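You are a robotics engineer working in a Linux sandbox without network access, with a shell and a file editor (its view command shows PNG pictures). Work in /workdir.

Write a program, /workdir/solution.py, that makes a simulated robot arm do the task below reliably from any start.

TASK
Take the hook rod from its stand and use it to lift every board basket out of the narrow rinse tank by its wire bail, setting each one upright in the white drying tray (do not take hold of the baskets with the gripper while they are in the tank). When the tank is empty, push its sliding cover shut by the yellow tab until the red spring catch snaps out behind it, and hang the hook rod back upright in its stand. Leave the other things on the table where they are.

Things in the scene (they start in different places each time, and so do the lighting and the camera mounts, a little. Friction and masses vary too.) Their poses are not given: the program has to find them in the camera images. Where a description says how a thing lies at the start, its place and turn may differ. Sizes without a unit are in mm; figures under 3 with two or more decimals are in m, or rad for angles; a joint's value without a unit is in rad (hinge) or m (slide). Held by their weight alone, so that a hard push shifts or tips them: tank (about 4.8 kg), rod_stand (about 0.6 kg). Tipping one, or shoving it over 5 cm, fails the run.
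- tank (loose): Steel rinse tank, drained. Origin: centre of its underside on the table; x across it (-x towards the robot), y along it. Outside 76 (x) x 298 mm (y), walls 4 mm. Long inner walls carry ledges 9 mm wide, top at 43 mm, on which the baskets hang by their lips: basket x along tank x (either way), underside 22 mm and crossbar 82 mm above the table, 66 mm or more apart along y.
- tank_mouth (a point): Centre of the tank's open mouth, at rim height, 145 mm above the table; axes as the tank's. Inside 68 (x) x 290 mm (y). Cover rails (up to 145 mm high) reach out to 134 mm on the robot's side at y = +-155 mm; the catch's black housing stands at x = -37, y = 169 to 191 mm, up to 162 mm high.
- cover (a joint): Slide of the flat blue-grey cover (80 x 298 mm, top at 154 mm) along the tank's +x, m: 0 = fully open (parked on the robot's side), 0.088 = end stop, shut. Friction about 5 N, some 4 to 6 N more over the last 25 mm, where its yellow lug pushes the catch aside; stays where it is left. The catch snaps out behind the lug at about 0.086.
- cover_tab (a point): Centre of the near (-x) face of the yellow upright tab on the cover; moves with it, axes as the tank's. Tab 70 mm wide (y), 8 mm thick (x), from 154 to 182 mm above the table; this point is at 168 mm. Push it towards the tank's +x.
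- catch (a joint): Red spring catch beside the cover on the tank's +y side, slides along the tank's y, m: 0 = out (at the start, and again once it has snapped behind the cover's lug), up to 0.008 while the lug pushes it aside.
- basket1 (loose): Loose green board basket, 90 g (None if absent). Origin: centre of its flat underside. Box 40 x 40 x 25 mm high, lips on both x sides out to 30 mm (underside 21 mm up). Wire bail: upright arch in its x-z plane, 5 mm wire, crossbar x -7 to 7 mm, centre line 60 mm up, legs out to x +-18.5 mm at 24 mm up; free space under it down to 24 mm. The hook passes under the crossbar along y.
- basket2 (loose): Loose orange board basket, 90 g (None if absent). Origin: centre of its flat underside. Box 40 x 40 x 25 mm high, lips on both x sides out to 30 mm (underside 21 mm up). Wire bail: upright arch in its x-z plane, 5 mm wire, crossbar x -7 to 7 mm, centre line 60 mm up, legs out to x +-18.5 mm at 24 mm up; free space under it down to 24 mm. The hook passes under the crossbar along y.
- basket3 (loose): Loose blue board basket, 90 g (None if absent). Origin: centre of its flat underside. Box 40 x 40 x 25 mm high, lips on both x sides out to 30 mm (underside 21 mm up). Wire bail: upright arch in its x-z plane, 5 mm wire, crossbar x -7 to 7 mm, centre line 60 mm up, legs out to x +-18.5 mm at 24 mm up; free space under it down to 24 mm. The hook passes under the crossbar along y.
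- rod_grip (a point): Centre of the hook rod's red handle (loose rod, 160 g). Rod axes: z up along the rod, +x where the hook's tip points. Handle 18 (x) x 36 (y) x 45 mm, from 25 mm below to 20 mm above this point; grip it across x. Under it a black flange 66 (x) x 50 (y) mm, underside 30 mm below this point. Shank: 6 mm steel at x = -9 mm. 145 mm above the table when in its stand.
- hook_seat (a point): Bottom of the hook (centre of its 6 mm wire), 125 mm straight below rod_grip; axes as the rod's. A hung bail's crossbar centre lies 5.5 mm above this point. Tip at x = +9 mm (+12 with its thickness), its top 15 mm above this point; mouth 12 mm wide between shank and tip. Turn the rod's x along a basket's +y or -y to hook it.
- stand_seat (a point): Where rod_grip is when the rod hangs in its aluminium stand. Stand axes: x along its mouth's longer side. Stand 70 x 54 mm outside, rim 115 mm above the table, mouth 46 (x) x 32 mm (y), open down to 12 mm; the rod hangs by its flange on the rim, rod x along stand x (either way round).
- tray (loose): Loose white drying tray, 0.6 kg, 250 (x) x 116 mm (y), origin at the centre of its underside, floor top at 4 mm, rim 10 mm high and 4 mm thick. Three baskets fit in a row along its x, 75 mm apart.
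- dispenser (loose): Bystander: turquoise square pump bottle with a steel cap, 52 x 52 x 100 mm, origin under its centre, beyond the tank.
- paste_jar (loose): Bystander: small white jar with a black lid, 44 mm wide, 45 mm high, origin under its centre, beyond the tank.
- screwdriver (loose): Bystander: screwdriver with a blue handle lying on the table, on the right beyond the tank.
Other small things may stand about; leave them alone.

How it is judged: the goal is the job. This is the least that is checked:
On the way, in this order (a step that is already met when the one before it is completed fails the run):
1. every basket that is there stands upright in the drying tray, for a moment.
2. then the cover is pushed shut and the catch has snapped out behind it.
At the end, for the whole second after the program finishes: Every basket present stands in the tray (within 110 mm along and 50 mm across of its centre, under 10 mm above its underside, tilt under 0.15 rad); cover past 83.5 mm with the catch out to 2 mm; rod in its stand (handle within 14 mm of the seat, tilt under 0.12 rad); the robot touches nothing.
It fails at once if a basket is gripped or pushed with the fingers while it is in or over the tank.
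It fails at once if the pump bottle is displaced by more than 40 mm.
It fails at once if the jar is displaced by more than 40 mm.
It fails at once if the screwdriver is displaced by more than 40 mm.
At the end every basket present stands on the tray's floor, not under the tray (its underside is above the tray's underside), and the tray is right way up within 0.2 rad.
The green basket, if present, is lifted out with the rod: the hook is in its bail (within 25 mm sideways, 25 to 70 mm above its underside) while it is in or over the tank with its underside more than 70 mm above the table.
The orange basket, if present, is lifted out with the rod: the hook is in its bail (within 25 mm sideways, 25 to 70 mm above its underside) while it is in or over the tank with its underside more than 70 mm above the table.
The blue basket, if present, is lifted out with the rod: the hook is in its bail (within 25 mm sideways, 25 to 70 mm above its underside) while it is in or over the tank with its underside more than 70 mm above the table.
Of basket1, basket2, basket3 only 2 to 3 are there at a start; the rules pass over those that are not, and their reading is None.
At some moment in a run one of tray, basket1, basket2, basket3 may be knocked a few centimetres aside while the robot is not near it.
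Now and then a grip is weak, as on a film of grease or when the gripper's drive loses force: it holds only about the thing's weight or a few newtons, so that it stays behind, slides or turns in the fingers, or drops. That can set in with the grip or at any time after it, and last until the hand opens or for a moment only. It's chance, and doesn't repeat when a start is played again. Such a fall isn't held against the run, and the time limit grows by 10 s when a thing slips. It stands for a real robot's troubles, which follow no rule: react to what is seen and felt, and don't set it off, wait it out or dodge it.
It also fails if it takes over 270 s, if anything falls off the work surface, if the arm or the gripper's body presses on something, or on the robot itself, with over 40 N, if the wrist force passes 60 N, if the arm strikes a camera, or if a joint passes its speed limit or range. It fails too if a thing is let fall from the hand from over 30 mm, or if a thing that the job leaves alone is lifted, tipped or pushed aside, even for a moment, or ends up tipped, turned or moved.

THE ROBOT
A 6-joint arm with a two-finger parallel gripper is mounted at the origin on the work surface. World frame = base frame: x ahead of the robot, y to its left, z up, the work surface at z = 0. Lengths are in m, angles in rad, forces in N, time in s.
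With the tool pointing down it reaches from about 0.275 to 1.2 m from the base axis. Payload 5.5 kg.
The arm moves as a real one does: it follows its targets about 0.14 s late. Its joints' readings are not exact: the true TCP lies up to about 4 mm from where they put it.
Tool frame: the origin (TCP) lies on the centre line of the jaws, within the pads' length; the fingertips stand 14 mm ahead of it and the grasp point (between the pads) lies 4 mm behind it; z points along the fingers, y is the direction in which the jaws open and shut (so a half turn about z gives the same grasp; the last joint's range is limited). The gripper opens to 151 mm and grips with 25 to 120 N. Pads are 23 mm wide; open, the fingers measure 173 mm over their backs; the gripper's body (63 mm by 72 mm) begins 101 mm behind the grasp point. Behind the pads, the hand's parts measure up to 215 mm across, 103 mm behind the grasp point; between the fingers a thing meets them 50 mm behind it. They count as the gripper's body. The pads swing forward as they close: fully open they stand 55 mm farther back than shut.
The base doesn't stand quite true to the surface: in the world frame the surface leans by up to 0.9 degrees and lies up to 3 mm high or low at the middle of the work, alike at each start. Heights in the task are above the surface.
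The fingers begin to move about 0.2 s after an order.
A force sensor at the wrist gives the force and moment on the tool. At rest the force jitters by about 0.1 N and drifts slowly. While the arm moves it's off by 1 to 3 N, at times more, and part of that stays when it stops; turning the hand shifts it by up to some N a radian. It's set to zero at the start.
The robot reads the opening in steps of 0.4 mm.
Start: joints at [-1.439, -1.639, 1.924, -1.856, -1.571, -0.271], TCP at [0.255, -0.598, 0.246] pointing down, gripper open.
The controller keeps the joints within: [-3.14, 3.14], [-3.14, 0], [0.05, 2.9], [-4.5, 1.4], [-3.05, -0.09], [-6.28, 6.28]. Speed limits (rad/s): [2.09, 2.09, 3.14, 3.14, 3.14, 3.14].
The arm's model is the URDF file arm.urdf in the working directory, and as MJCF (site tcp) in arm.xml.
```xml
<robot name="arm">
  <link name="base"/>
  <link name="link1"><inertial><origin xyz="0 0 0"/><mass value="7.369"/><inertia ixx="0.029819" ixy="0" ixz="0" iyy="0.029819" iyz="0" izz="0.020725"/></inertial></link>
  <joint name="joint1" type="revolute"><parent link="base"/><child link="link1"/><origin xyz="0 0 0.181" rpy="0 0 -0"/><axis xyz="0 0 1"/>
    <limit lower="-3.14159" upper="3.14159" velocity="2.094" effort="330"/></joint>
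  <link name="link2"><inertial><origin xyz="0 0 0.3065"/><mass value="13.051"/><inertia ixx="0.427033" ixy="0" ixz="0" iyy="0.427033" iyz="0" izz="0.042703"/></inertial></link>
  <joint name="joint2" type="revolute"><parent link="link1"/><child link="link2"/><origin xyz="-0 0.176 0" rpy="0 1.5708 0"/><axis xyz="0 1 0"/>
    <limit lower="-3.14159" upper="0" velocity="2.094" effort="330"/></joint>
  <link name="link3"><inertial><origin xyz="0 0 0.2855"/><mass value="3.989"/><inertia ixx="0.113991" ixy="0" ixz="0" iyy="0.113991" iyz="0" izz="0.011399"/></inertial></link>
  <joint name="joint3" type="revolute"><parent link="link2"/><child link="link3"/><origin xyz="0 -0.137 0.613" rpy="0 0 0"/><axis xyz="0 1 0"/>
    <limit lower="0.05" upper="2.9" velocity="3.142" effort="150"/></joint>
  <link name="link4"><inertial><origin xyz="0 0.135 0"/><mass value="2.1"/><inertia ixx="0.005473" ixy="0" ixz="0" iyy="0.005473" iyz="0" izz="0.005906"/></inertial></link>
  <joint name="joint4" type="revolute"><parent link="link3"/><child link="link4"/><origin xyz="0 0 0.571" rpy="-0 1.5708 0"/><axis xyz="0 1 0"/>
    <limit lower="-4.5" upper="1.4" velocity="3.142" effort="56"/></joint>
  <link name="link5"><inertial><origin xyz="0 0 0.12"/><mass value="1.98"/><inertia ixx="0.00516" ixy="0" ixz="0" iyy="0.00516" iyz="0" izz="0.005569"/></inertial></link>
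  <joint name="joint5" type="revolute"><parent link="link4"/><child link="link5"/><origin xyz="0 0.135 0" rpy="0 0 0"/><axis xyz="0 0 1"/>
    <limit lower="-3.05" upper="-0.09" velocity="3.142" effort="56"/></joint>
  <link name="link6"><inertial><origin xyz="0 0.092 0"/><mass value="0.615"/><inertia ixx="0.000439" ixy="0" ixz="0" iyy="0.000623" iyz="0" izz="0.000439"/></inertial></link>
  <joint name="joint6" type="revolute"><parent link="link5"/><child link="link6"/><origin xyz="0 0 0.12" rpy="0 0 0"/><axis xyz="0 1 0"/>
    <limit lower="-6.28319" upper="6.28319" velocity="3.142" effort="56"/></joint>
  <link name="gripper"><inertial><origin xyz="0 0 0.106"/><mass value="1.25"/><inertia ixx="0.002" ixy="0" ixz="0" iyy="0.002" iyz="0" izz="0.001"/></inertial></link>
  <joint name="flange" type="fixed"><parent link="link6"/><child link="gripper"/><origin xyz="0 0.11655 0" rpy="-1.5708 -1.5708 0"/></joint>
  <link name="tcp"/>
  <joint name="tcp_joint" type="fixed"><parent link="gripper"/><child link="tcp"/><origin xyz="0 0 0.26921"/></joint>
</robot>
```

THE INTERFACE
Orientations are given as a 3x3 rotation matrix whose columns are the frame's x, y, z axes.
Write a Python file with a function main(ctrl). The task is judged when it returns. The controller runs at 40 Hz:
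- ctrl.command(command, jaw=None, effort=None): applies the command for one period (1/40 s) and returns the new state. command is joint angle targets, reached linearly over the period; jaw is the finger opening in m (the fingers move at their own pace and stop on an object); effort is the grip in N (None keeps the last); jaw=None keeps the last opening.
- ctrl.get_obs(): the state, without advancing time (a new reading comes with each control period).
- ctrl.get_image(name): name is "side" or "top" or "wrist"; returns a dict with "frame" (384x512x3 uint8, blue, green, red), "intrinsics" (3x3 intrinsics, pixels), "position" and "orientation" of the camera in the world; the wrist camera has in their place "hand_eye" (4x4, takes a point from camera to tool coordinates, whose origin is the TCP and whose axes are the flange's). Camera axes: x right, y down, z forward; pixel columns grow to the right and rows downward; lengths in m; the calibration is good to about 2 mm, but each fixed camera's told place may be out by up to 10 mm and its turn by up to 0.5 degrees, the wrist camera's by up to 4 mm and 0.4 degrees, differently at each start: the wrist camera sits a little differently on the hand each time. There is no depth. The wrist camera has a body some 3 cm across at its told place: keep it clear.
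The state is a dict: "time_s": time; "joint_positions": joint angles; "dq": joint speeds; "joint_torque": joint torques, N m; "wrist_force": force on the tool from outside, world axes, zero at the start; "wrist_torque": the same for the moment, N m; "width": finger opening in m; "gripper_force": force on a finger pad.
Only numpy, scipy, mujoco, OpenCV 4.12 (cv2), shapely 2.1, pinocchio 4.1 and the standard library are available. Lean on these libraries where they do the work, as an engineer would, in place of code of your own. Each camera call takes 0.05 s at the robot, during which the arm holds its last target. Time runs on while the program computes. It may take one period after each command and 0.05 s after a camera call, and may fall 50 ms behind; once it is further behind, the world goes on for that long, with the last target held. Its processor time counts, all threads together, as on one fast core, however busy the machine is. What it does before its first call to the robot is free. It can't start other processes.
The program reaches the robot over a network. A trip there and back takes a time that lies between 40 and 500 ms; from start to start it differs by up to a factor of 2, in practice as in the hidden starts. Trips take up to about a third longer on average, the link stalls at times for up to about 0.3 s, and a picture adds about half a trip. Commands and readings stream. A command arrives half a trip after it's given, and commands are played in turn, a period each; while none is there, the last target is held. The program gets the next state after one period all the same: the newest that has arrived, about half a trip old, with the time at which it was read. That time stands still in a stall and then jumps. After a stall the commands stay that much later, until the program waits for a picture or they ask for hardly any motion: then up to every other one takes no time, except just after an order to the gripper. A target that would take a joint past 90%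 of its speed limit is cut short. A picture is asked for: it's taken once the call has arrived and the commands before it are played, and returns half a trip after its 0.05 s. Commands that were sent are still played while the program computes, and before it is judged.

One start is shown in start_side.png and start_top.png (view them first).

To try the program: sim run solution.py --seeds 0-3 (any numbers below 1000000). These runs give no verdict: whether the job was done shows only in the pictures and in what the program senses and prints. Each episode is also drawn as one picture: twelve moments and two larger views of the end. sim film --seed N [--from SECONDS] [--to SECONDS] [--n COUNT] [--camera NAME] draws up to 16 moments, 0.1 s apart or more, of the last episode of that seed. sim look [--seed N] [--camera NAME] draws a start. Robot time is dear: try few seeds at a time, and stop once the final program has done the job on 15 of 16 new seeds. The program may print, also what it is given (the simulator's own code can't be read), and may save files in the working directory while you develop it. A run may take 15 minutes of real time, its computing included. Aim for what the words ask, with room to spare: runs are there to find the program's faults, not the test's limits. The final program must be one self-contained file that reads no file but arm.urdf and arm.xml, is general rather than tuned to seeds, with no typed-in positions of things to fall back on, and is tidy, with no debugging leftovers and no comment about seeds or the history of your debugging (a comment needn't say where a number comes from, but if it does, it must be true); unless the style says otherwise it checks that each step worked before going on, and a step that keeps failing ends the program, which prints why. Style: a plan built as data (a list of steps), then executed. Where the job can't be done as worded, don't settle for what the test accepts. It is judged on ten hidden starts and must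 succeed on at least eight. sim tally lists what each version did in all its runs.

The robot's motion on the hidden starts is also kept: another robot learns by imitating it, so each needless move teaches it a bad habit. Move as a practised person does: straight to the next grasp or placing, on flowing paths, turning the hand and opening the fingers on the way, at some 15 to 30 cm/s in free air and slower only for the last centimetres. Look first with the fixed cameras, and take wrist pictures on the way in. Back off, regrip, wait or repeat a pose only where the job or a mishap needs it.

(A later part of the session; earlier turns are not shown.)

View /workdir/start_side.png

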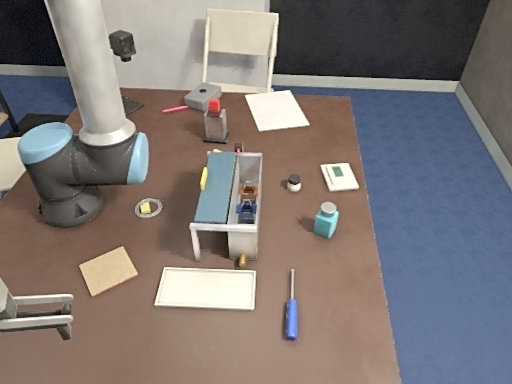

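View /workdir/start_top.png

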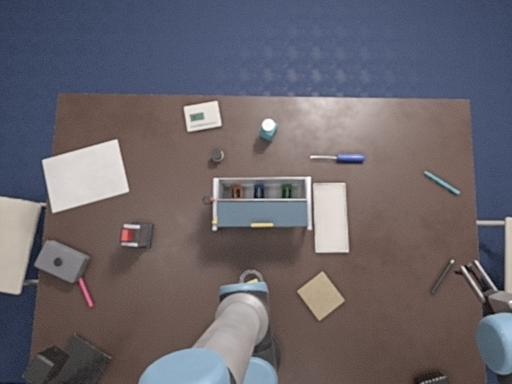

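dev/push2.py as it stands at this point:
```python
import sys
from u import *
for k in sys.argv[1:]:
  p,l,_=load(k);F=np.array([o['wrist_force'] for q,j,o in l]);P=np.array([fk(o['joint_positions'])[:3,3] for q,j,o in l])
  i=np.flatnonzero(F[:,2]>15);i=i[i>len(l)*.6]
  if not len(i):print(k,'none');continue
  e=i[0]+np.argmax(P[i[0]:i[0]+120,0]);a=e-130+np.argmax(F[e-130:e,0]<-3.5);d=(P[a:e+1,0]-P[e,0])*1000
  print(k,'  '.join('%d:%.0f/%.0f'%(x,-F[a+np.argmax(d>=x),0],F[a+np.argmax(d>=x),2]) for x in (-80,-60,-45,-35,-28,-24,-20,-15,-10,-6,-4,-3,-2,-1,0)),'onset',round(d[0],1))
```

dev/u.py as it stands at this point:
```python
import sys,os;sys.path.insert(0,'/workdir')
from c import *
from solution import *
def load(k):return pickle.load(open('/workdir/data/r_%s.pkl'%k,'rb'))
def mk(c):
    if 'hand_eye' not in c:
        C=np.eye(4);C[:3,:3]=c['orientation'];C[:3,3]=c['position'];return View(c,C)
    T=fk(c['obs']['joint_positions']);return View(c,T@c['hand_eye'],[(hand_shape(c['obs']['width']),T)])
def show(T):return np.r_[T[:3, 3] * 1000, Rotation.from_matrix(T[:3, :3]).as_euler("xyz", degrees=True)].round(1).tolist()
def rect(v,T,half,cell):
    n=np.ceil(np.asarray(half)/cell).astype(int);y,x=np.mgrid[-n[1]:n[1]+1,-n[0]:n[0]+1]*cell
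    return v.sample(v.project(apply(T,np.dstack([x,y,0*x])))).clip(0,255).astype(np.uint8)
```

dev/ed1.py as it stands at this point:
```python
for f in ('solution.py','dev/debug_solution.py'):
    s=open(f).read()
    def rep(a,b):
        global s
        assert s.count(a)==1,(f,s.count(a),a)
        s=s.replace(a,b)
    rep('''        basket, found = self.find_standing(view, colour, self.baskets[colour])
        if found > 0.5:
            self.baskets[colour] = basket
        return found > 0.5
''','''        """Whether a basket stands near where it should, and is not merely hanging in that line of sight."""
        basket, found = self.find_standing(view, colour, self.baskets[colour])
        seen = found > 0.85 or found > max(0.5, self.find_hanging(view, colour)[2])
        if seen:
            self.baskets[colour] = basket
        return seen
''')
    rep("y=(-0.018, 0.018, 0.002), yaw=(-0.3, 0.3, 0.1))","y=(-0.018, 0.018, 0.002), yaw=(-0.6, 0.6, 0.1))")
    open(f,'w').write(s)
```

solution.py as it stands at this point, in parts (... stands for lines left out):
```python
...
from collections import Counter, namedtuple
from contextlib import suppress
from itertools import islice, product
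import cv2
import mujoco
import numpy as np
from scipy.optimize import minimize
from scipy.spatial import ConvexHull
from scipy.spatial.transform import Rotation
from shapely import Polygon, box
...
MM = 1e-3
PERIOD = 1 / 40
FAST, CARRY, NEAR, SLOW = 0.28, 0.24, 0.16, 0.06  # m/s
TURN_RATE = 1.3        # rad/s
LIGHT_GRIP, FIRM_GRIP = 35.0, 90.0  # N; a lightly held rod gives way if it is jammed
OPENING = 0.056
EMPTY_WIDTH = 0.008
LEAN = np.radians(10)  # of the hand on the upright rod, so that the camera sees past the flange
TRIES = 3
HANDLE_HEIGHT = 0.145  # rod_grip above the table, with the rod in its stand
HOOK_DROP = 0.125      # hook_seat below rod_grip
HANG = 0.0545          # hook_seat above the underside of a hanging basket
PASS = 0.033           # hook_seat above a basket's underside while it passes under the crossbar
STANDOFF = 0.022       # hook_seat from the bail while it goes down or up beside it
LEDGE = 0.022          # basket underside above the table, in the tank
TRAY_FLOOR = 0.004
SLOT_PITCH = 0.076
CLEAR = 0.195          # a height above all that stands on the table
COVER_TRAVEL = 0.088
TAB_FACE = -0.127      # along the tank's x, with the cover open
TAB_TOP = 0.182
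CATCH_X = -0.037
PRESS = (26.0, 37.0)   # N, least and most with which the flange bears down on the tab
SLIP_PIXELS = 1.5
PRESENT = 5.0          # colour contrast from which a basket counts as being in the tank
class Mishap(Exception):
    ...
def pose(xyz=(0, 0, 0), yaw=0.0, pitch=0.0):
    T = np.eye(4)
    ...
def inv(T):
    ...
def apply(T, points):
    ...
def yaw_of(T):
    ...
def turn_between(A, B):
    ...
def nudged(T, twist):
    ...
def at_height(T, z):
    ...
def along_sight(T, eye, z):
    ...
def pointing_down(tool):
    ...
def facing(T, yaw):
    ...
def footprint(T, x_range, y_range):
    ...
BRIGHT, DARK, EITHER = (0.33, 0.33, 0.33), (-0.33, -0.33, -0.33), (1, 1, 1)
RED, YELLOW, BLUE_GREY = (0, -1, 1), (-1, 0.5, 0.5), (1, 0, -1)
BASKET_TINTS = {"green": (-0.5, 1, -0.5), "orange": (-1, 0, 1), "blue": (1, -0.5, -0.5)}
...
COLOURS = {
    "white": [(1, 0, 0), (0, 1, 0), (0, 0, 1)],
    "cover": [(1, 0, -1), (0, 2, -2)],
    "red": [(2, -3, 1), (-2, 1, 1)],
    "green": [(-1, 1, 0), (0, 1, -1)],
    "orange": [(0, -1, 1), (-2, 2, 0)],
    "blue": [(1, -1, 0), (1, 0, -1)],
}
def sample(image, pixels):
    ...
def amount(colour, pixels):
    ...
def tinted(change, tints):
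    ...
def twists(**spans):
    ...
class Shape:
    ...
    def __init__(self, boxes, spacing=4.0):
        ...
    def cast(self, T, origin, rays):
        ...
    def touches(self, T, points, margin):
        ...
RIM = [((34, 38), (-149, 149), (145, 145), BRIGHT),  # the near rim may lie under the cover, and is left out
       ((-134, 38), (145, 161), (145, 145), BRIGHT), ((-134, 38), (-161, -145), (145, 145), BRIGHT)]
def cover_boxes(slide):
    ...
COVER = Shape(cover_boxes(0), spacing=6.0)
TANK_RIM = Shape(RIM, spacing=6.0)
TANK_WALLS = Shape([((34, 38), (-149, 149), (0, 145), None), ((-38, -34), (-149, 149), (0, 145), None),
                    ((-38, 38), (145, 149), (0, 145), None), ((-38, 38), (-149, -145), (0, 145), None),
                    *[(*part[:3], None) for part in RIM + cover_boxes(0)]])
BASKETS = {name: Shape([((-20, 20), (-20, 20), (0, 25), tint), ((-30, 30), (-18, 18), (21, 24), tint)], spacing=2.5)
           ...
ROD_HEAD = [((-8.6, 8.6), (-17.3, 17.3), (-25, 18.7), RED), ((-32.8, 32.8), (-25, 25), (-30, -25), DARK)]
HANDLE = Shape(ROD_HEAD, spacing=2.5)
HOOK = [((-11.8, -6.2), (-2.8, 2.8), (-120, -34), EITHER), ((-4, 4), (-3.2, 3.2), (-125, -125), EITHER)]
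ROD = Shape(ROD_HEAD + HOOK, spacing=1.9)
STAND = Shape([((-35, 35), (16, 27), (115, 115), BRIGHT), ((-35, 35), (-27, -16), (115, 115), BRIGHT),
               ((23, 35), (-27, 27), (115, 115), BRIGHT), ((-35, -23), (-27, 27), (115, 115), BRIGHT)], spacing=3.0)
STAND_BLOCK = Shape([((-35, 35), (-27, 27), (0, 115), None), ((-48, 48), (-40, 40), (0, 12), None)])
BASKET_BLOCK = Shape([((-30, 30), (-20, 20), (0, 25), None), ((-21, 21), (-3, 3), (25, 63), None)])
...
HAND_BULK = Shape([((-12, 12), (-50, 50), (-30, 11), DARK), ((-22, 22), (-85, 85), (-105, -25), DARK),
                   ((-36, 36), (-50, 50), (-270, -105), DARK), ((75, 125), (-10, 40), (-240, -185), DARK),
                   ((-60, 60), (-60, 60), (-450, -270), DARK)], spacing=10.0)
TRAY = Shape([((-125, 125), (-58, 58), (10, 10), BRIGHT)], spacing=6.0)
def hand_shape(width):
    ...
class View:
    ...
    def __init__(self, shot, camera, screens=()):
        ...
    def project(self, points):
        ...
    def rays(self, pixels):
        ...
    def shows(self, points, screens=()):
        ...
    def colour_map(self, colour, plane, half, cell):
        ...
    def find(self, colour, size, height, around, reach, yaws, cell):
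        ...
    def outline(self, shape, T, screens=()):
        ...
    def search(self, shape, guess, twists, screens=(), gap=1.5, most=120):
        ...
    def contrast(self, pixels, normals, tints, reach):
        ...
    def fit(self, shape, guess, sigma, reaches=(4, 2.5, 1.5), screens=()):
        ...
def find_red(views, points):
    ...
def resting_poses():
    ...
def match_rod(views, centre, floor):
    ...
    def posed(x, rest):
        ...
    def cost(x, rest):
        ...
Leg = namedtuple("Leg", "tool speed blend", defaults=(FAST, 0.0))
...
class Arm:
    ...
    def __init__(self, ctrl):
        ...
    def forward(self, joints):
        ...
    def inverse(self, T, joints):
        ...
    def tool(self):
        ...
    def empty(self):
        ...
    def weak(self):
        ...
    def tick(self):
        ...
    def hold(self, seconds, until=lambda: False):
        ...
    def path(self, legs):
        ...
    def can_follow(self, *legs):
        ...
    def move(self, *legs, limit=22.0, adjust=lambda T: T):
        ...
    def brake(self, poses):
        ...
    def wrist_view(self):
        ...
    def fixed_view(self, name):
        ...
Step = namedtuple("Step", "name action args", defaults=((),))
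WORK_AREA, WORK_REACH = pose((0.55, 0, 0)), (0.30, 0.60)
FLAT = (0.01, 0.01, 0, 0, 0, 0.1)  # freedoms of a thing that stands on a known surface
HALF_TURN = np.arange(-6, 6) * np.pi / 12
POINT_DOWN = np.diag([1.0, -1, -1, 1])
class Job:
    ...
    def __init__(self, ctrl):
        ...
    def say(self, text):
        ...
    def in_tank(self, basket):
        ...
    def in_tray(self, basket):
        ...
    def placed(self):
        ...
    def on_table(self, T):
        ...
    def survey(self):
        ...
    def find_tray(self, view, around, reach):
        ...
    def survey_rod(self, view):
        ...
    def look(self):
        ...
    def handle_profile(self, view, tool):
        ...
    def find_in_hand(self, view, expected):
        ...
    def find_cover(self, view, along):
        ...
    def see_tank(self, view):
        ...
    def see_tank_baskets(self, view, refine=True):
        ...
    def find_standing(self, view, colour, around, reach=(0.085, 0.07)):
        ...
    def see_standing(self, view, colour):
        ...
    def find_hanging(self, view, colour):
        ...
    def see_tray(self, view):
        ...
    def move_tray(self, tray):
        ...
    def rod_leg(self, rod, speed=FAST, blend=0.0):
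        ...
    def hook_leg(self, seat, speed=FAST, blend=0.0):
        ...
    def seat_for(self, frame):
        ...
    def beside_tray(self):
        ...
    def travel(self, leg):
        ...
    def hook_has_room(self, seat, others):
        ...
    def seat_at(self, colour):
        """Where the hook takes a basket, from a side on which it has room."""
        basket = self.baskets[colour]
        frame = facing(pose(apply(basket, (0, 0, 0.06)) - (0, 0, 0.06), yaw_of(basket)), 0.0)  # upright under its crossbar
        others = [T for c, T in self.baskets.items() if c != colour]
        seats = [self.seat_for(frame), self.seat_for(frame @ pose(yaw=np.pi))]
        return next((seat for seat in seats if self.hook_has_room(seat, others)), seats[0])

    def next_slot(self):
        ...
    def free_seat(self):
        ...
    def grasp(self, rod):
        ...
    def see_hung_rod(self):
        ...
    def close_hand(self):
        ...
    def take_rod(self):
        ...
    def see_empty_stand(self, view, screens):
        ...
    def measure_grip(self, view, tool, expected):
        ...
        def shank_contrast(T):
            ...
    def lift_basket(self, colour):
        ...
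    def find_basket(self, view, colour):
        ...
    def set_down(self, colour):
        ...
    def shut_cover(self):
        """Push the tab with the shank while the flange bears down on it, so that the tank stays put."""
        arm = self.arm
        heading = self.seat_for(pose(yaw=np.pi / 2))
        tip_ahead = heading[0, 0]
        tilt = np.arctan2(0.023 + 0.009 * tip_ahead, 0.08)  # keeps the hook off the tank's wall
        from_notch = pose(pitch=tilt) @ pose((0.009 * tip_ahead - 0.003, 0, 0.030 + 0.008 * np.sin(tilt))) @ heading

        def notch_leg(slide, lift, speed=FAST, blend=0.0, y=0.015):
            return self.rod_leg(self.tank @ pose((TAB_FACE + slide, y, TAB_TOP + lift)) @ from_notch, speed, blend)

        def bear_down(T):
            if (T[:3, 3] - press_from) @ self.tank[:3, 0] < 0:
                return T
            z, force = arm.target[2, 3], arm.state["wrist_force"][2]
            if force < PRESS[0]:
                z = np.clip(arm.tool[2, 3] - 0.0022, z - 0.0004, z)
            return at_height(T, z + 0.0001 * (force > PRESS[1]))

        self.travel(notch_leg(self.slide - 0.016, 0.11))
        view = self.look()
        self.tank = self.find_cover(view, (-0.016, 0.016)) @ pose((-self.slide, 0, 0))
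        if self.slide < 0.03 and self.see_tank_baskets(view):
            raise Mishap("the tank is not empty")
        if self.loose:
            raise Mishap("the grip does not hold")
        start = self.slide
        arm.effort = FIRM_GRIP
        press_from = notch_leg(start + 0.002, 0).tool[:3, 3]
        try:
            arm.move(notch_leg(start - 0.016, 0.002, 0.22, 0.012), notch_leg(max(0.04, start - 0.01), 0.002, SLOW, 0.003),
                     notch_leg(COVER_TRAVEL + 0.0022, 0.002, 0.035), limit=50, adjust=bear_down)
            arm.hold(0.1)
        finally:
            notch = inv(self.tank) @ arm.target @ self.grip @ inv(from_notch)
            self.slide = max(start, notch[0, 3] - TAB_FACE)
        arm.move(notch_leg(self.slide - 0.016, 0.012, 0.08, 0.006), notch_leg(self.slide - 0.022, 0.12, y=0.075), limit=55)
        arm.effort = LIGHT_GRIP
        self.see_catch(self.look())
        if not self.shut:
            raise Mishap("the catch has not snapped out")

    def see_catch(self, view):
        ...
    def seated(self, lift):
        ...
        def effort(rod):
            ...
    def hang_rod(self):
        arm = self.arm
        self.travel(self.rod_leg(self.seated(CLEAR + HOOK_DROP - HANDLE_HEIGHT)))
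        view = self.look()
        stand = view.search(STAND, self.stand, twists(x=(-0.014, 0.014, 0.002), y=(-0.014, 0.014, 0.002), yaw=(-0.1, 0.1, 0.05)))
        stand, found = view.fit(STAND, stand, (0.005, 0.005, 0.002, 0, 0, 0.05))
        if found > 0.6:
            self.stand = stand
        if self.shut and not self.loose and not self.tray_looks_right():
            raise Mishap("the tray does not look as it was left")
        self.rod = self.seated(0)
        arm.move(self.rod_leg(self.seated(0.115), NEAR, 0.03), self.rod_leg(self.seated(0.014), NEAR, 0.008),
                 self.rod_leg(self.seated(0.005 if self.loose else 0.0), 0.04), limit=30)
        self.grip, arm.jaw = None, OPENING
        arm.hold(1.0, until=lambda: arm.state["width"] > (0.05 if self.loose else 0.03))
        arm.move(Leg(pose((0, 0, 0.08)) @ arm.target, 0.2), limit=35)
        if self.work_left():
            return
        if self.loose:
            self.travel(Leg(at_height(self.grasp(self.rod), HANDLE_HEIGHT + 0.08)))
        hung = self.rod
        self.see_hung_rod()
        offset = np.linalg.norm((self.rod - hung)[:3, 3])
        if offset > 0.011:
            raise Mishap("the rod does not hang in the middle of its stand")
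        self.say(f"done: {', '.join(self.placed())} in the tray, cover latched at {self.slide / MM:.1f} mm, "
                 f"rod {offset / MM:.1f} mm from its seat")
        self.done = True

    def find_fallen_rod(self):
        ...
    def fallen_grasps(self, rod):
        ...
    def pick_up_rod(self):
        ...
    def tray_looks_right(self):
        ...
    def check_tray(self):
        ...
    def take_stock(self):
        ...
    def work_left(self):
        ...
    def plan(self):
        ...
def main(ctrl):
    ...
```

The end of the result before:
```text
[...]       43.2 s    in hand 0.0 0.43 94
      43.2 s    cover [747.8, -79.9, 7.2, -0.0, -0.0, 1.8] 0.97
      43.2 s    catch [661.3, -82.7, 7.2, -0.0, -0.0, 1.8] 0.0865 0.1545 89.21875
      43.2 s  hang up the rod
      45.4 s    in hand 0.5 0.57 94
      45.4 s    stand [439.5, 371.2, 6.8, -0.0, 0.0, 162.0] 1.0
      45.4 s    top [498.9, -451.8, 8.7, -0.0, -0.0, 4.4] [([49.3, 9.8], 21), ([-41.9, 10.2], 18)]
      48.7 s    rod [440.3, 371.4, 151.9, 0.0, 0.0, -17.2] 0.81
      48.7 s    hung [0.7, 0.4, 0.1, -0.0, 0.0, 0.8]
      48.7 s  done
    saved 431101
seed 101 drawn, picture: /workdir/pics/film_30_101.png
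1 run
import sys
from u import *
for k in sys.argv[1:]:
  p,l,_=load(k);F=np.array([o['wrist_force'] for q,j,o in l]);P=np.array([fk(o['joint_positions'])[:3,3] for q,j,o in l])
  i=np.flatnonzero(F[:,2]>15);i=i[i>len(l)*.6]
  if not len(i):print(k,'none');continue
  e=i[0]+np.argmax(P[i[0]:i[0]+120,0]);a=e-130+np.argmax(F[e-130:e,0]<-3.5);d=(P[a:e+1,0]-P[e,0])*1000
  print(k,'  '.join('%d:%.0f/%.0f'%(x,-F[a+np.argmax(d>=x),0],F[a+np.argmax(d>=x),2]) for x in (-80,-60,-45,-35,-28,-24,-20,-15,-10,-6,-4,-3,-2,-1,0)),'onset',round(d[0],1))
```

```bash
cd /workdir/dev && python push2.py 431101 445473; python - <<'E'
from u import *
for k in ('431101','445473'):
  p,l,_=load(k);F=np.array([o['wrist_force'] for q,j,o in l]);P=np.array([fk(o['joint_positions'])[:3,3] for q,j,o in l]);Q=np.array([fk(q)[:3,3] for q,j,o in l]);t=[o['time_s'] for q,j,o in l]
  i=np.flatnonzero(F[:,2]>15);i=i[i>len(l)*.6]
  print(k)
  for n in range(i[0]-27,i[-1]+4,3): print(round(t[n],2),((Q[n]-Q[i[0]])[[0,2]]*1000).round(1),((P[n]-Q[i[0]])[[0,2]]*1000).round(1),F[n].round(1))
E
```

```text
431101 -80:5/2  -60:6/6  -45:4/28  -35:5/29  -28:7/27  -24:8/28  -20:9/28  -15:9/28  -10:6/26  -6:5/28  -4:5/29  -3:5/29  -2:4/29  -1:4/29  0:13/32 onset -80.4
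445473 -80:6/2  -60:4/24  -45:4/27  -35:4/26  -28:7/30  -24:8/30  -20:8/29  -15:6/27  -10:0/22  -6:4/25  -4:4/26  -3:12/34  -2:16/37  -1:13/33  0:13/33 onset -79.0
431101
39.45 [-35.3   6.8] [-46.8   8. ] [-0.2 -0.9 -1.3]
39.52 [-30.8   5.6] [-42.4   7.6] [-0.1 -0.9 -1.1]
39.6 [-26.3   5.1] [-37.8   7. ] [-0.1 -0.5 -1.1]
39.67 [-21.7   4.2] [-33.7   6.1] [-5.1 -0.7  1.6]
39.75 [-17.2   3.4] [-29.3   5.3] [-5.3 -1.1  1.9]
39.83 [-12.7   2.6] [-24.8   4.6] [-5.5 -0.6  1.5]
39.9 [-8.2  1.8] [-20.3   3.8] [-5.4 -1.2  2. ]
39.98 [-4.9  1. ] [-15.7   3. ] [-5.6 -1.   3.1]
40.05 [-2.6  0.4] [-11.2   2.4] [-4.6 -0.5 10.4]
40.12 [0. 0.] [-7.2  2.1] [-4.2  0.2 17. ]
40.2 [ 2.6 -0.3] [-4.   1.8] [-4.8  1.3 22.8]
40.28 [ 5.3 -0.5] [-0.8  1.7] [-4.6  2.1 26.2]
40.36 [ 7.9 -0.5] [2.  1.6] [-4.7  2.3 28.7]
40.42 [10.6 -0.5] [4.4 1.5] [-4.6  2.1 29.7]
40.5 [13.2 -0.5] [7.1 1.5] [-4.7  2.4 29.5]
40.58 [15.8 -0.5] [9.7 1.5] [-4.8  2.2 29.6]
40.65 [18.5 -0.5] [12.3  1.4] [-4.7  1.8 29.1]
40.73 [21.1 -0.5] [15.   1.4] [-5.1  2.  28.3]
40.81 [23.8 -0.5] [17.9  1.4] [-6.9  1.5 27.5]
40.88 [26.4 -0.5] [20.   1.3] [-7.9  1.4 28.4]
40.95 [29.  -0.5] [22.5  1.3] [-8.4  0.7 28.2]
41.02 [31.7 -0.5] [25.1  1.2] [-9.   0.5 28.1]
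41.1 [34.3 -0.5] [27.6  1.2] [-9.5  0.4 27.9]
41.17 [37.  -0.5] [30.3  1.2] [-10.1   0.   27. ]
41.25 [39.6 -0.5] [33.   1.2] [-7.2 -0.  25.8]
41.33 [42.3 -1. ] [35.8  1.2] [-6.4  0.1 25.6]
41.4 [44.7 -1. ] [38.7  1.1] [-3.2  1.2 25.1]
41.48 [45.7 -1.1] [41.4  1. ] [-4.7  0.9 28.8]
41.55 [45.8 -1.1] [43.8  1. ] [-4.3  1.  29.1]
41.62 [45.7 -1. ] [45.1  0.9] [-10.6   1.   31.9]
41.71 [44.7  0.2] [45.4  0.8] [-12.8   0.6  32.7]
41.77 [41.7  3.7] [45.4  0.8] [-11.7   0.3  29.9]
41.85 [37.8  8.3] [44.8  1.3] [-3.4 -1.7 13. ]
41.92 [33.8 12.9] [43.   2.8] [ 0.7 -0.5 -2. ]
42.01 [30.9 16.6] [39.1  6.4] [-0.5 -0.5 -1.7]
42.08 [29.6 20.3] [35.9 10.2] [-0.2 -0.9 -1.1]
42.15 [29.2 25.9] [32.8 14.3] [-0.4 -1.1 -1.4]
42.23 [28.5 34.4] [30.7 18.2] [-0.7 -1.  -1.4]
42.3 [27.7 45.9] [29.6 23.1] [-0.2 -0.8 -2.2]
42.38 [26.6 60.4] [28.7 30.3] [ 0.1 -1.1 -2.8]
42.45 [25.4 77.2] [27.9 40.2] [ 0.  -0.8 -2.7]
42.52 [24.3 92.7] [27.1 53. ] [-0.1 -1.  -2.3]
42.6 [ 23.4 105.2] [26.1 68.2] [ 0.  -1.1 -1.7]
42.67 [ 22.7 114.7] [25.2 83.7] [-0.2  0.1 -0.9]
42.75 [ 22.2 121.2] [24.3 97.4] [-0.5  0.2  0. ]
42.83 [ 22.  124.7] [ 23.4 108.5] [-0.2 -0.  -0.5]
42.9 [ 21.9 125.6] [ 22.8 116.6] [ 0.5 -0.  -0.5]
42.98 [ 21.9 125.6] [ 22.4 121.8] [-0.1  0.2 -0.5]
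43.18 [ 21.8 125.6] [ 21.9 125.3] [-0.1 -1.2 -1.3]
43.26 [ 21.1 125.5] [ 21.9 125.4] [-0.3 -0.8 -1.5]
43.33 [ 18.8 125.4] [ 21.8 125.4] [-0.  -1.2 -1.5]
43.41 [ 15.  125.2] [ 21.2 125.4] [ 0.2 -1.9 -1.7]
43.48 [  9.8 124.9] [ 19.6 125.2] [ 0.1 -1.7 -1.7]
43.57 [  3.  124.6] [ 16.2 125. ] [ 0.9 -2.3 -2. ]
43.64 [ -5.2 124.2] [ 11.6 124.7] [ 0.4 -2.2 -1.5]
43.71 [-14.2 123.7] [  6.3 124.5] [ 0.3 -2.8 -2.2]
43.78 [-23.2 123.2] [ -0.9 124.2] [ 0.  -2.4 -1.5]
43.86 [-32.3 122.8] [ -9.3 123.8] [-0.1 -1.2 -1.3]
43.94 [-41.3 122.3] [-19.  123.4] [-0.8 -1.  -1.5]
44.01 [-50.3 121.9] [-27. 123.] [-1.1 -1.  -2.2]
44.08 [-59.3 121.4] [-36.  122.5] [-0.5 -1.4 -1. ]
44.16 [-68.4 120.9] [-45.  122.1] [ 0.2 -0.6 -1.7]
44.23 [-77.4 120.5] [-54.  121.6] [ 0.5 -0.5 -2.4]
44.31 [-86.4 120. ] [-63.  121.1] [-0.2 -0.6 -1.3]
44.38 [-95.4 119.5] [-72.1 120.6] [-0.3 -0.6 -1.4]
44.46 [-104.5  119.1] [-81.1 120.2] [-0.9  0.1 -0.8]
44.53 [-113.5  118.6] [-90.1 119.7] [-0.8 -0.5 -1.5]
44.61 [-122.5  118.1] [-99.1 119.2] [ 0.4 -0.9 -0.8]
44.68 [-131.5  117.7] [-108.1  118.8] [-0.4 -1.9 -1.5]
44.76 [-139.7  117.3] [-117.1  118.3] [-0.7 -1.2 -2.2]
44.83 [-146.5  116.9] [-126.1  117.8] [-0.2 -0.8 -1.5]
44.91 [-151.8  116.6] [-134.6  117.4] [-0.9  0.3 -1.9]
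44.98 [-155.5  116.4] [-142.1  117. ] [-0.   0.3 -1.4]
45.06 [-157.8  116.3] [-148.2  116.7] [-1.1  0.9 -1.6]
45.13 [-158.6  116.3] [-152.9  116.5] [-0.5  0.6 -1.3]
45.21 [-158.6  116.3] [-156.1  116.3] [-0.7  0.3 -1.7]
45.28 [-158.6  116.3] [-157.8  116.2] [-1.   0.  -1.5]
45.61 [-158.6  115.4] [-158.7  116.1] [-0.4 -0.9 -1.6]
45.68 [-158.5  111.8] [-158.7  116.1] [-0.3 -0.8 -1.5]
45.76 [-158.3  105.1] [-158.6  115.3] [-0.5 -0.6 -1. ]
45.83 [-157.9   95.3] [-158.5  112.9] [-0.4 -0.9 -0.3]
45.91 [-157.6   83.2] [-158.2  107.8] [-0.3 -0.6  0. ]
45.99 [-157.2   70.9] [-157.9   98.7] [-0.8 -0.5 -1. ]
46.06 [-156.9   58.6] [-157.6   89.2] [-0.1 -0.6 -1.1]
46.13 [-156.7   46.3] [-157.3   77.4] [ 0.  -0.4 -1.8]
46.21 [-156.7   34.2] [-157.    65.2] [-0.1 -0.4 -1.7]
46.28 [-156.6   22. ] [-156.8   53. ] [-0.3 -0.9 -1.2]
46.36 [-156.6    9.9] [-156.7   40.8] [-0.4 -1.3 -1.4]
46.43 [-156.6   -2.2] [-156.6   28.7] [-0.2 -0.6 -1.5]
46.51 [-156.6  -14.3] [-156.6   16.5] [-0.7 -0.5 -0.8]
46.58 [-156.6  -26.1] [-156.6    4.4] [-0.6 -0.8 -0.8]
46.66 [-156.6  -35.7] [-156.6   -7.7] [-0.9 -0.5 -0.9]
46.74 [-156.6  -42.3] [-156.7  -20.8] [-0.6 -0.8 -1. ]
46.81 [-156.6  -47.1] [-156.8  -30. ] [-0.6 -0.5 -2.8]
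46.88 [-156.6  -50.7] [-156.8  -38. ] [-0.4 -1.3 -2.2]
46.96 [-156.6  -53.7] [-156.9  -44. ] [ 0.  -0.8 -1.9]
47.03 [-156.6  -56.7] [-156.9  -48.4] [-0.2 -0.9 -1.8]
47.11 [-156.6  -59.4] [-156.8  -51.9] [-0.1 -0.6 -1.9]
47.19 [-156.6  -60.6] [-156.8  -55.4] [-0.5 -0.9 -1.6]
47.26 [-156.6  -60.7] [-156.8  -57.8] [-0.4 -3.1  8.5]
47.33 [-156.6  -60.7] [-155.8  -58.4] [-2.9 -2.6 26.6]
47.41 [-156.6  -60.7] [-155.3  -58.5] [-3.  -2.8 29.4]
47.48 [-156.6  -60.7] [-155.1  -58.5] [-2.  2. 18.]
47.56 [-156.6  -60.7] [-156.3  -60. ] [-0.7 -0.5 -0.1]
445473
52.79 [-38.2   9.5] [-39.2  36. ] [ 0.4 -0.8 -2.2]
52.88 [-35.8   5.1] [-39.  23.] [ 0.4 -0.7 -2.3]
52.95 [-31.5   3.6] [-38.5  14.3] [-0.3 -0.6 -2.8]
53.02 [-27.    3.5] [-36.9   8.3] [ 0.1 -0.6 -2.4]
53.09 [-22.5   3.5] [-34.1   5.3] [-0.2 -0.1 -2.5]
53.17 [-18.    2.7] [-30.    4.1] [-0.3 -0.2  0.5]
53.25 [-13.5   1.5] [-25.1   3.6] [ 0.4 -0.4 -0.7]
53.33 [-9.  1.] [-20.7   3. ] [-6.2 -0.1  1.9]
53.39 [-4.5  0.3] [-16.8   2.4] [-4.1  1.6 11. ]
53.48 [0. 0.] [-11.3   2.1] [-4.1  2.6 16.7]
53.55 [ 4.4 -0.2] [-6.4  1.9] [-4.1  3.  22.2]
53.62 [ 7.7 -0.4] [-1.7  1.8] [-3.8  3.5 24.2]
53.7 [10.1 -0.4] [2.9 1.7] [-3.7  3.5 26.2]
53.77 [12.6 -0.4] [6.7 1.6] [-3.3  3.6 26.9]
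53.85 [15.2 -0.4] [9.7 1.6] [-3.5  3.8 27.3]
53.92 [17.9 -0.4] [12.1  1.6] [-3.8  3.6 27. ]
54.0 [20.5 -0.4] [15.   1.5] [-3.7  3.6 27. ]
54.08 [23.1 -0.4] [17.6  1.5] [-3.7  3.6 26.2]
54.15 [25.7 -0.7] [20.2  1.5] [-3.7  3.8 26. ]
54.22 [28.4 -0.7] [22.4  1.5] [-4.1  3.7 25.6]
54.3 [31.  -0.7] [25.2  1.4] [-4.   3.9 26.9]
54.38 [33.6 -0.7] [27.8  1.4] [-3.1  3.7 27.4]
54.45 [36.2 -0.7] [30.3  1.3] [-6.5  3.9 29.8]
54.52 [38.8 -0.7] [32.5  1.3] [-7.5  4.4 29.7]
54.6 [41.5 -0.7] [35.4  1.3] [-8.1  4.1 29.9]
54.67 [44.1 -0.7] [37.9  1.2] [-8.5  4.2 30. ]
54.75 [46.7 -0.7] [40.5  1.2] [-8.8  4.1 29.8]
54.82 [49.3 -0.7] [42.9  1.2] [-5.8  3.6 27.1]
54.9 [51.9 -0.7] [45.9  1.2] [-5.1  3.6 26.2]
54.98 [54.6 -1. ] [48.7  1.2] [-0.   2.6 21.9]
55.05 [57.  -1.1] [51.2  1.1] [-3.9  3.4 24.4]
55.12 [58.  -1.1] [53.9  1. ] [-4.   3.5 26.1]
55.2 [58.1 -1.1] [56.  1.] [-16.6   5.4  37.2]
55.27 [58.  -1.1] [57.3  1. ] [-12.6   3.1  33.2]
55.35 [56.9 -0. ] [58.2  0.9] [-13.5   2.6  34.2]
55.42 [53.7  2.9] [58.3  0.9] [-13.1   2.5  33. ]
55.5 [49.4  6.9] [57.8  1.2] [-0.9 -0.8 12.5]
```

```bash
cd /workdir && cat > dev/ed2.py <<'E'
for f in ('solution.py','dev/debug_solution.py'):
    s=open(f).read()
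    def rep(a,b):
        global s
        assert s.count(a)==1,(f,s.count(a),a)
        s=s.replace(a,b)
    rep('''        if found > 0.6:
            self.stand = stand
''','''        if found > 0.6:
            self.stand = at_height(stand, self.level)  # the height from which the rod was taken
''')
    rep("self.seated(0.005 if self.loose else 0.0), 0.04), limit=30)","self.seated(0.005 if self.loose else 0.0015), 0.04), limit=30)")
    rep('''limit=55)
        arm.effort = LIGHT_GRIP
''','''limit=55)
''')
    rep('''        frame = facing(pose(apply(basket, (0, 0, 0.06)) - (0, 0, 0.06), yaw_of(basket)), 0.0)  # upright under its crossbar
''','''        crossbar = apply(basket, (0, 0, 0.06))
        frame = facing(pose(crossbar - (0, 0, 0.06), yaw_of(basket)), 0.0)
''')
    open(f,'w').write(s)
E
python dev/ed2.py; awk 'length>122{print FILENAME":"NR": "$0}' solution.py
```

View /workdir/pics/film_29_102.png

```text
solution.py:620:         for name, found in (("tank", tank_found), ("tray", tray_found), ("rod", rod_found), ("baskets", len(self.baskets))):
solution.py:665:         strip = sample(view.image, np.dstack(np.meshgrid(column + np.arange(-5, 6), row + np.arange(-55, 60, 0.5)))).mean(axis=1)
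solution.py:680:         cover = view.search(COVER, guess, twists(x=(*along, 0.002), y=(-0.024, 0.024, 0.003), yaw=(-0.03, 0.03, 0.015)), most=60)
solution.py:821:             if all(outline.distance(other) > 0.004 for other in taken) and self.hook_has_room(self.seat_for(frame), others):
solution.py:836:         rod = view.search(HANDLE, rod, twists(x=(-0.004, 0.004, 0.001), y=(-0.012, 0.012, 0.0015), yaw=(-0.25, 0.25, 0.05)))
solution.py:1005:         arm.move(notch_leg(self.slide - 0.016, 0.012, 0.08, 0.006), notch_leg(self.slide - 0.022, 0.12, y=0.075), limit=55)
solution.py:1037:         stand = view.search(STAND, self.stand, twists(x=(-0.014, 0.014, 0.002), y=(-0.014, 0.014, 0.002), yaw=(-0.1, 0.1, 0.05)))
solution.py:1073:         points = twists(x=(-0.24, 0.24, 0.008), y=(-0.24, 0.24, 0.008), z=(0.012, 0.22, 0.008))[:, :3] + (*self.fallen_near[:2], 0)
solution.py:1117:             reach = [Leg(pointing_down(above), FAST, 0.03), Leg(above), Leg(pose((0, 0, 0.02)) @ tool, NEAR, 0.012), Leg(tool, 0.03)]
solution.py:1150:             self.tray_doubt = not all(contrast > 6 and self.in_tray(known @ inv(tray) @ basket) for basket, contrast in seen)
```

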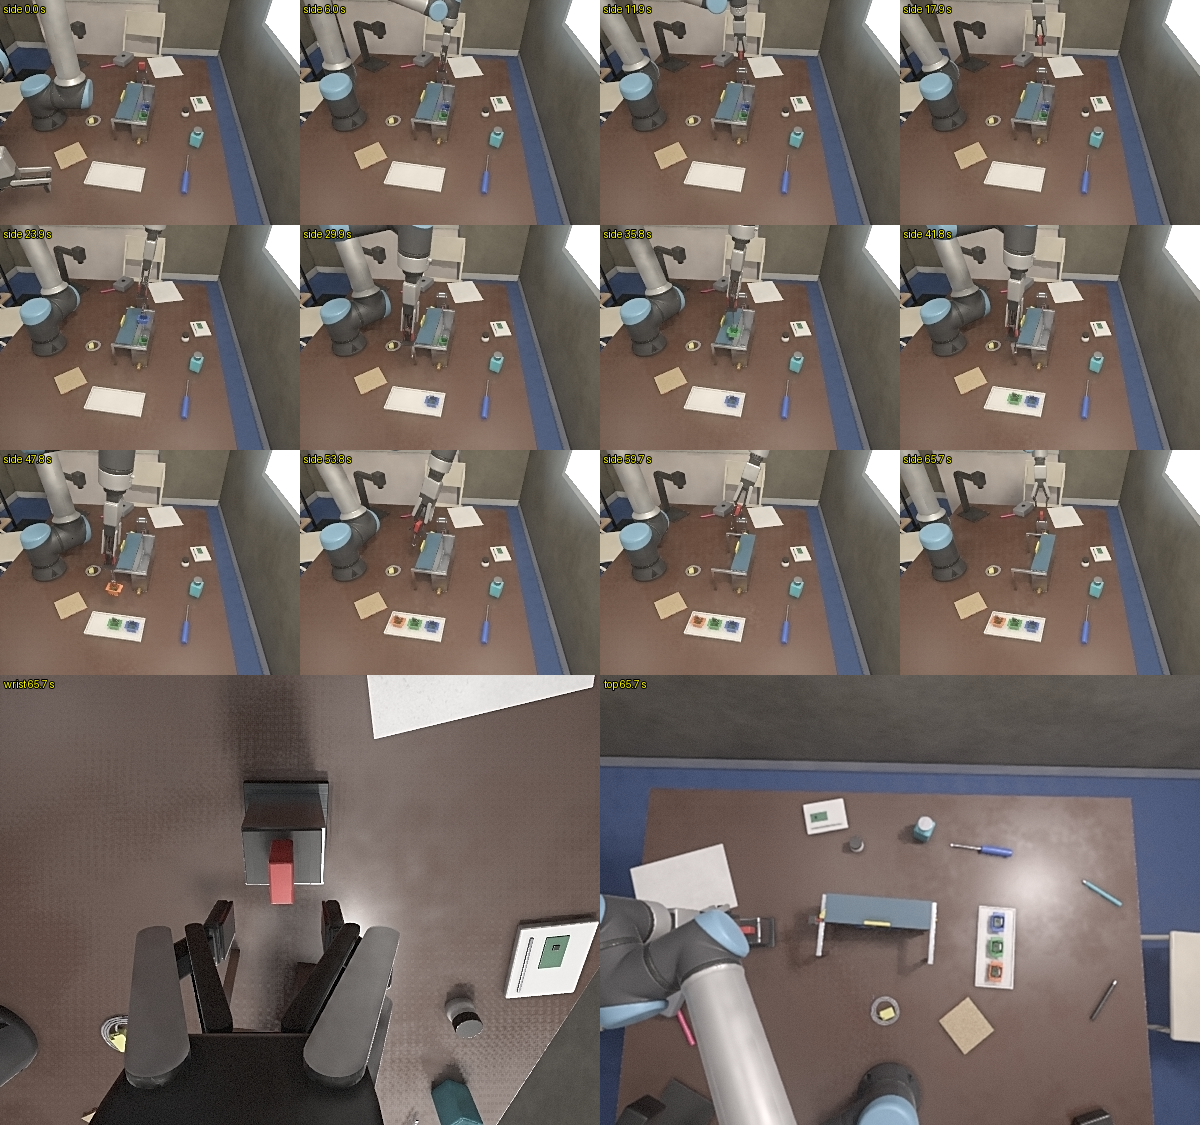

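```bash
cd /workdir && cat > dev/ed3.py <<'E'
for f in ('solution.py','dev/debug_solution.py'):
    s=open(f).read()
    def rep(a,b):
        global s
        assert s.count(a)==1,(f,s.count(a),a)
        s=s.replace(a,b)
    rep('''        for name, found in (("tank", tank_found), ("tray", tray_found), ("rod", rod_found), ("baskets", len(self.baskets))):
''','''        shares = {"tank": tank_found, "tray": tray_found, "rod": rod_found, "baskets": bool(self.baskets)}
        for name, found in shares.items():
''')
    rep('''        strip = sample(view.image, np.dstack(np.meshgrid(column + np.arange(-5, 6), row + np.arange(-55, 60, 0.5)))).mean(axis=1)
''','''        pixels = np.dstack(np.meshgrid(column + np.arange(-5, 6), row + np.arange(-55, 60, 0.5)))
        strip = sample(view.image, pixels).mean(axis=1)
''')
    rep('''        cover = view.search(COVER, guess, twists(x=(*along, 0.002), y=(-0.024, 0.024, 0.003), yaw=(-0.03, 0.03, 0.015)), most=60)
''','''        near = twists(x=(*along, 0.002), y=(-0.024, 0.024, 0.003), yaw=(-0.03, 0.03, 0.015))
        cover = view.search(COVER, guess, near, most=60)
''')
    rep('''            if all(outline.distance(other) > 0.004 for other in taken) and self.hook_has_room(self.seat_for(frame), others):
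                return self.seat_for(frame)
''','''            seat = self.seat_for(frame)
            if all(outline.distance(other) > 0.004 for other in taken) and self.hook_has_room(seat, others):
                return seat
''')
    rep('''        rod = view.search(HANDLE, rod, twists(x=(-0.004, 0.004, 0.001), y=(-0.012, 0.012, 0.0015), yaw=(-0.25, 0.25, 0.05)))
''','''        near = twists(x=(-0.004, 0.004, 0.001), y=(-0.012, 0.012, 0.0015), yaw=(-0.25, 0.25, 0.05))
        rod = view.search(HANDLE, rod, near)
''')
    rep('''0.08, 0.006), notch_leg(self.slide - 0.022''','''0.08, 0.006),
                 notch_leg(self.slide - 0.022''')
    rep('''        stand = view.search(STAND, self.stand, twists(x=(-0.014, 0.014, 0.002), y=(-0.014, 0.014, 0.002), yaw=(-0.1, 0.1, 0.05)))
''','''        near = twists(x=(-0.014, 0.014, 0.002), y=(-0.014, 0.014, 0.002), yaw=(-0.1, 0.1, 0.05))
        stand = view.search(STAND, self.stand, near)
''')
    rep('''z=(0.012, 0.22, 0.008))[:, :3] + (*self.fallen_near[:2], 0)
''','''z=(0.012, 0.22, 0.008))[:, :3]
        points[:, :2] += self.fallen_near[:2]
''')
    rep('''Leg(above), Leg(pose((0, 0, 0.02)) @ tool''','''Leg(above),
                     Leg(pose((0, 0, 0.02)) @ tool''')
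    rep('''@ basket) for basket, contrast in seen)''','''@ basket)
                                      for basket, contrast in seen)''')
    open(f,'w').write(s)
E
python dev/ed3.py && md5sum solution.py && sim run solution.py --seeds 200-203 2>&1 | tee dev/f200.txt
```

```text
94dbe4c0ceb9f34e10bd9174340292c5  solution.py
seed 200: ran (41.96 s, 0.49 s of it while the program computed)
  peaks (forces smoothed over 0.04 s; joint_speed as a share of its limit): {'wrist_N': 35.29, 'joint_speed': 0.49}
  printed:
       0.0 s  survey the table
       0.0 s  take the rod
       5.4 s  lift the green basket
      12.6 s  set down the green basket
      17.0 s  lift the orange basket
      23.3 s  set down the orange basket
      27.7 s  shut the cover
      34.7 s  hang up the rod
      40.6 s  done: green, orange in the tray, cover latched at 87.0 mm, rod 1.0 mm from its seat
seed 201: ran (56.03 s, 0.6 s of it while the program computed)
  peaks (forces smoothed over 0.04 s; joint_speed as a share of its limit): {'wrist_N': 41.73, 'joint_speed': 0.53}
  printed:
       0.0 s  survey the table
       0.0 s  take the rod
       5.1 s  lift the blue basket
      13.1 s  set down the blue basket
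      17.6 s  lift the orange basket
      25.7 s  set down the orange basket
      30.0 s  lift the green basket
      37.2 s  set down the green basket
      41.5 s  shut the cover
      48.8 s  hang up the rod
      54.7 s  done: green, orange, blue in the tray, cover latched at 87.5 mm, rod 2.5 mm from its seat
seed 202: ran (53.7 s, 0.67 s of it while the program computed)
  peaks (forces smoothed over 0.04 s; joint_speed as a share of its limit): {'wrist_N': 39.07, 'joint_speed': 0.32}
  printed:
       0.0 s  survey the table
       0.0 s  take the rod
       7.0 s  lift the green basket
      14.1 s  set down the green basket
      18.2 s  lift the orange basket
      25.5 s  set down the orange basket
      29.7 s  lift the blue basket
      36.4 s  set down the blue basket
      40.6 s  shut the cover
      47.4 s  hang up the rod
      52.4 s  done: green, orange, blue in the tray, cover latched at 87.5 mm, rod 0.3 mm from its seat
seed 203: ran (56.23 s, 0.83 s of it while the program computed)
  peaks (forces smoothed over 0.04 s; joint_speed as a share of its limit): {'wrist_N': 37.41, 'joint_speed': 0.52}
  printed:
       0.0 s  survey the table
       0.0 s  take the rod
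       5.0 s  lift the blue basket
      13.2 s  set down the blue basket
      17.7 s  lift the green basket
      25.4 s  set down the green basket
      29.7 s  lift the orange basket
      36.9 s  set down the orange basket
      41.6 s  shut the cover
      48.5 s  hang up the rod
      51.3 s  the rod has slipped in the hand
      54.9 s  done: green, orange, blue in the tray, cover latched at 88.0 mm, rod 2.2 mm from its seat
seed 200 drawn, picture: /workdir/pics/film_34_200.png
seed 201 drawn, picture: /workdir/pics/film_34_201.png
seed 202 drawn, picture: /workdir/pics/film_34_202.png
seed 203 drawn, picture: /workdir/pics/film_34_203.png
4 run
```

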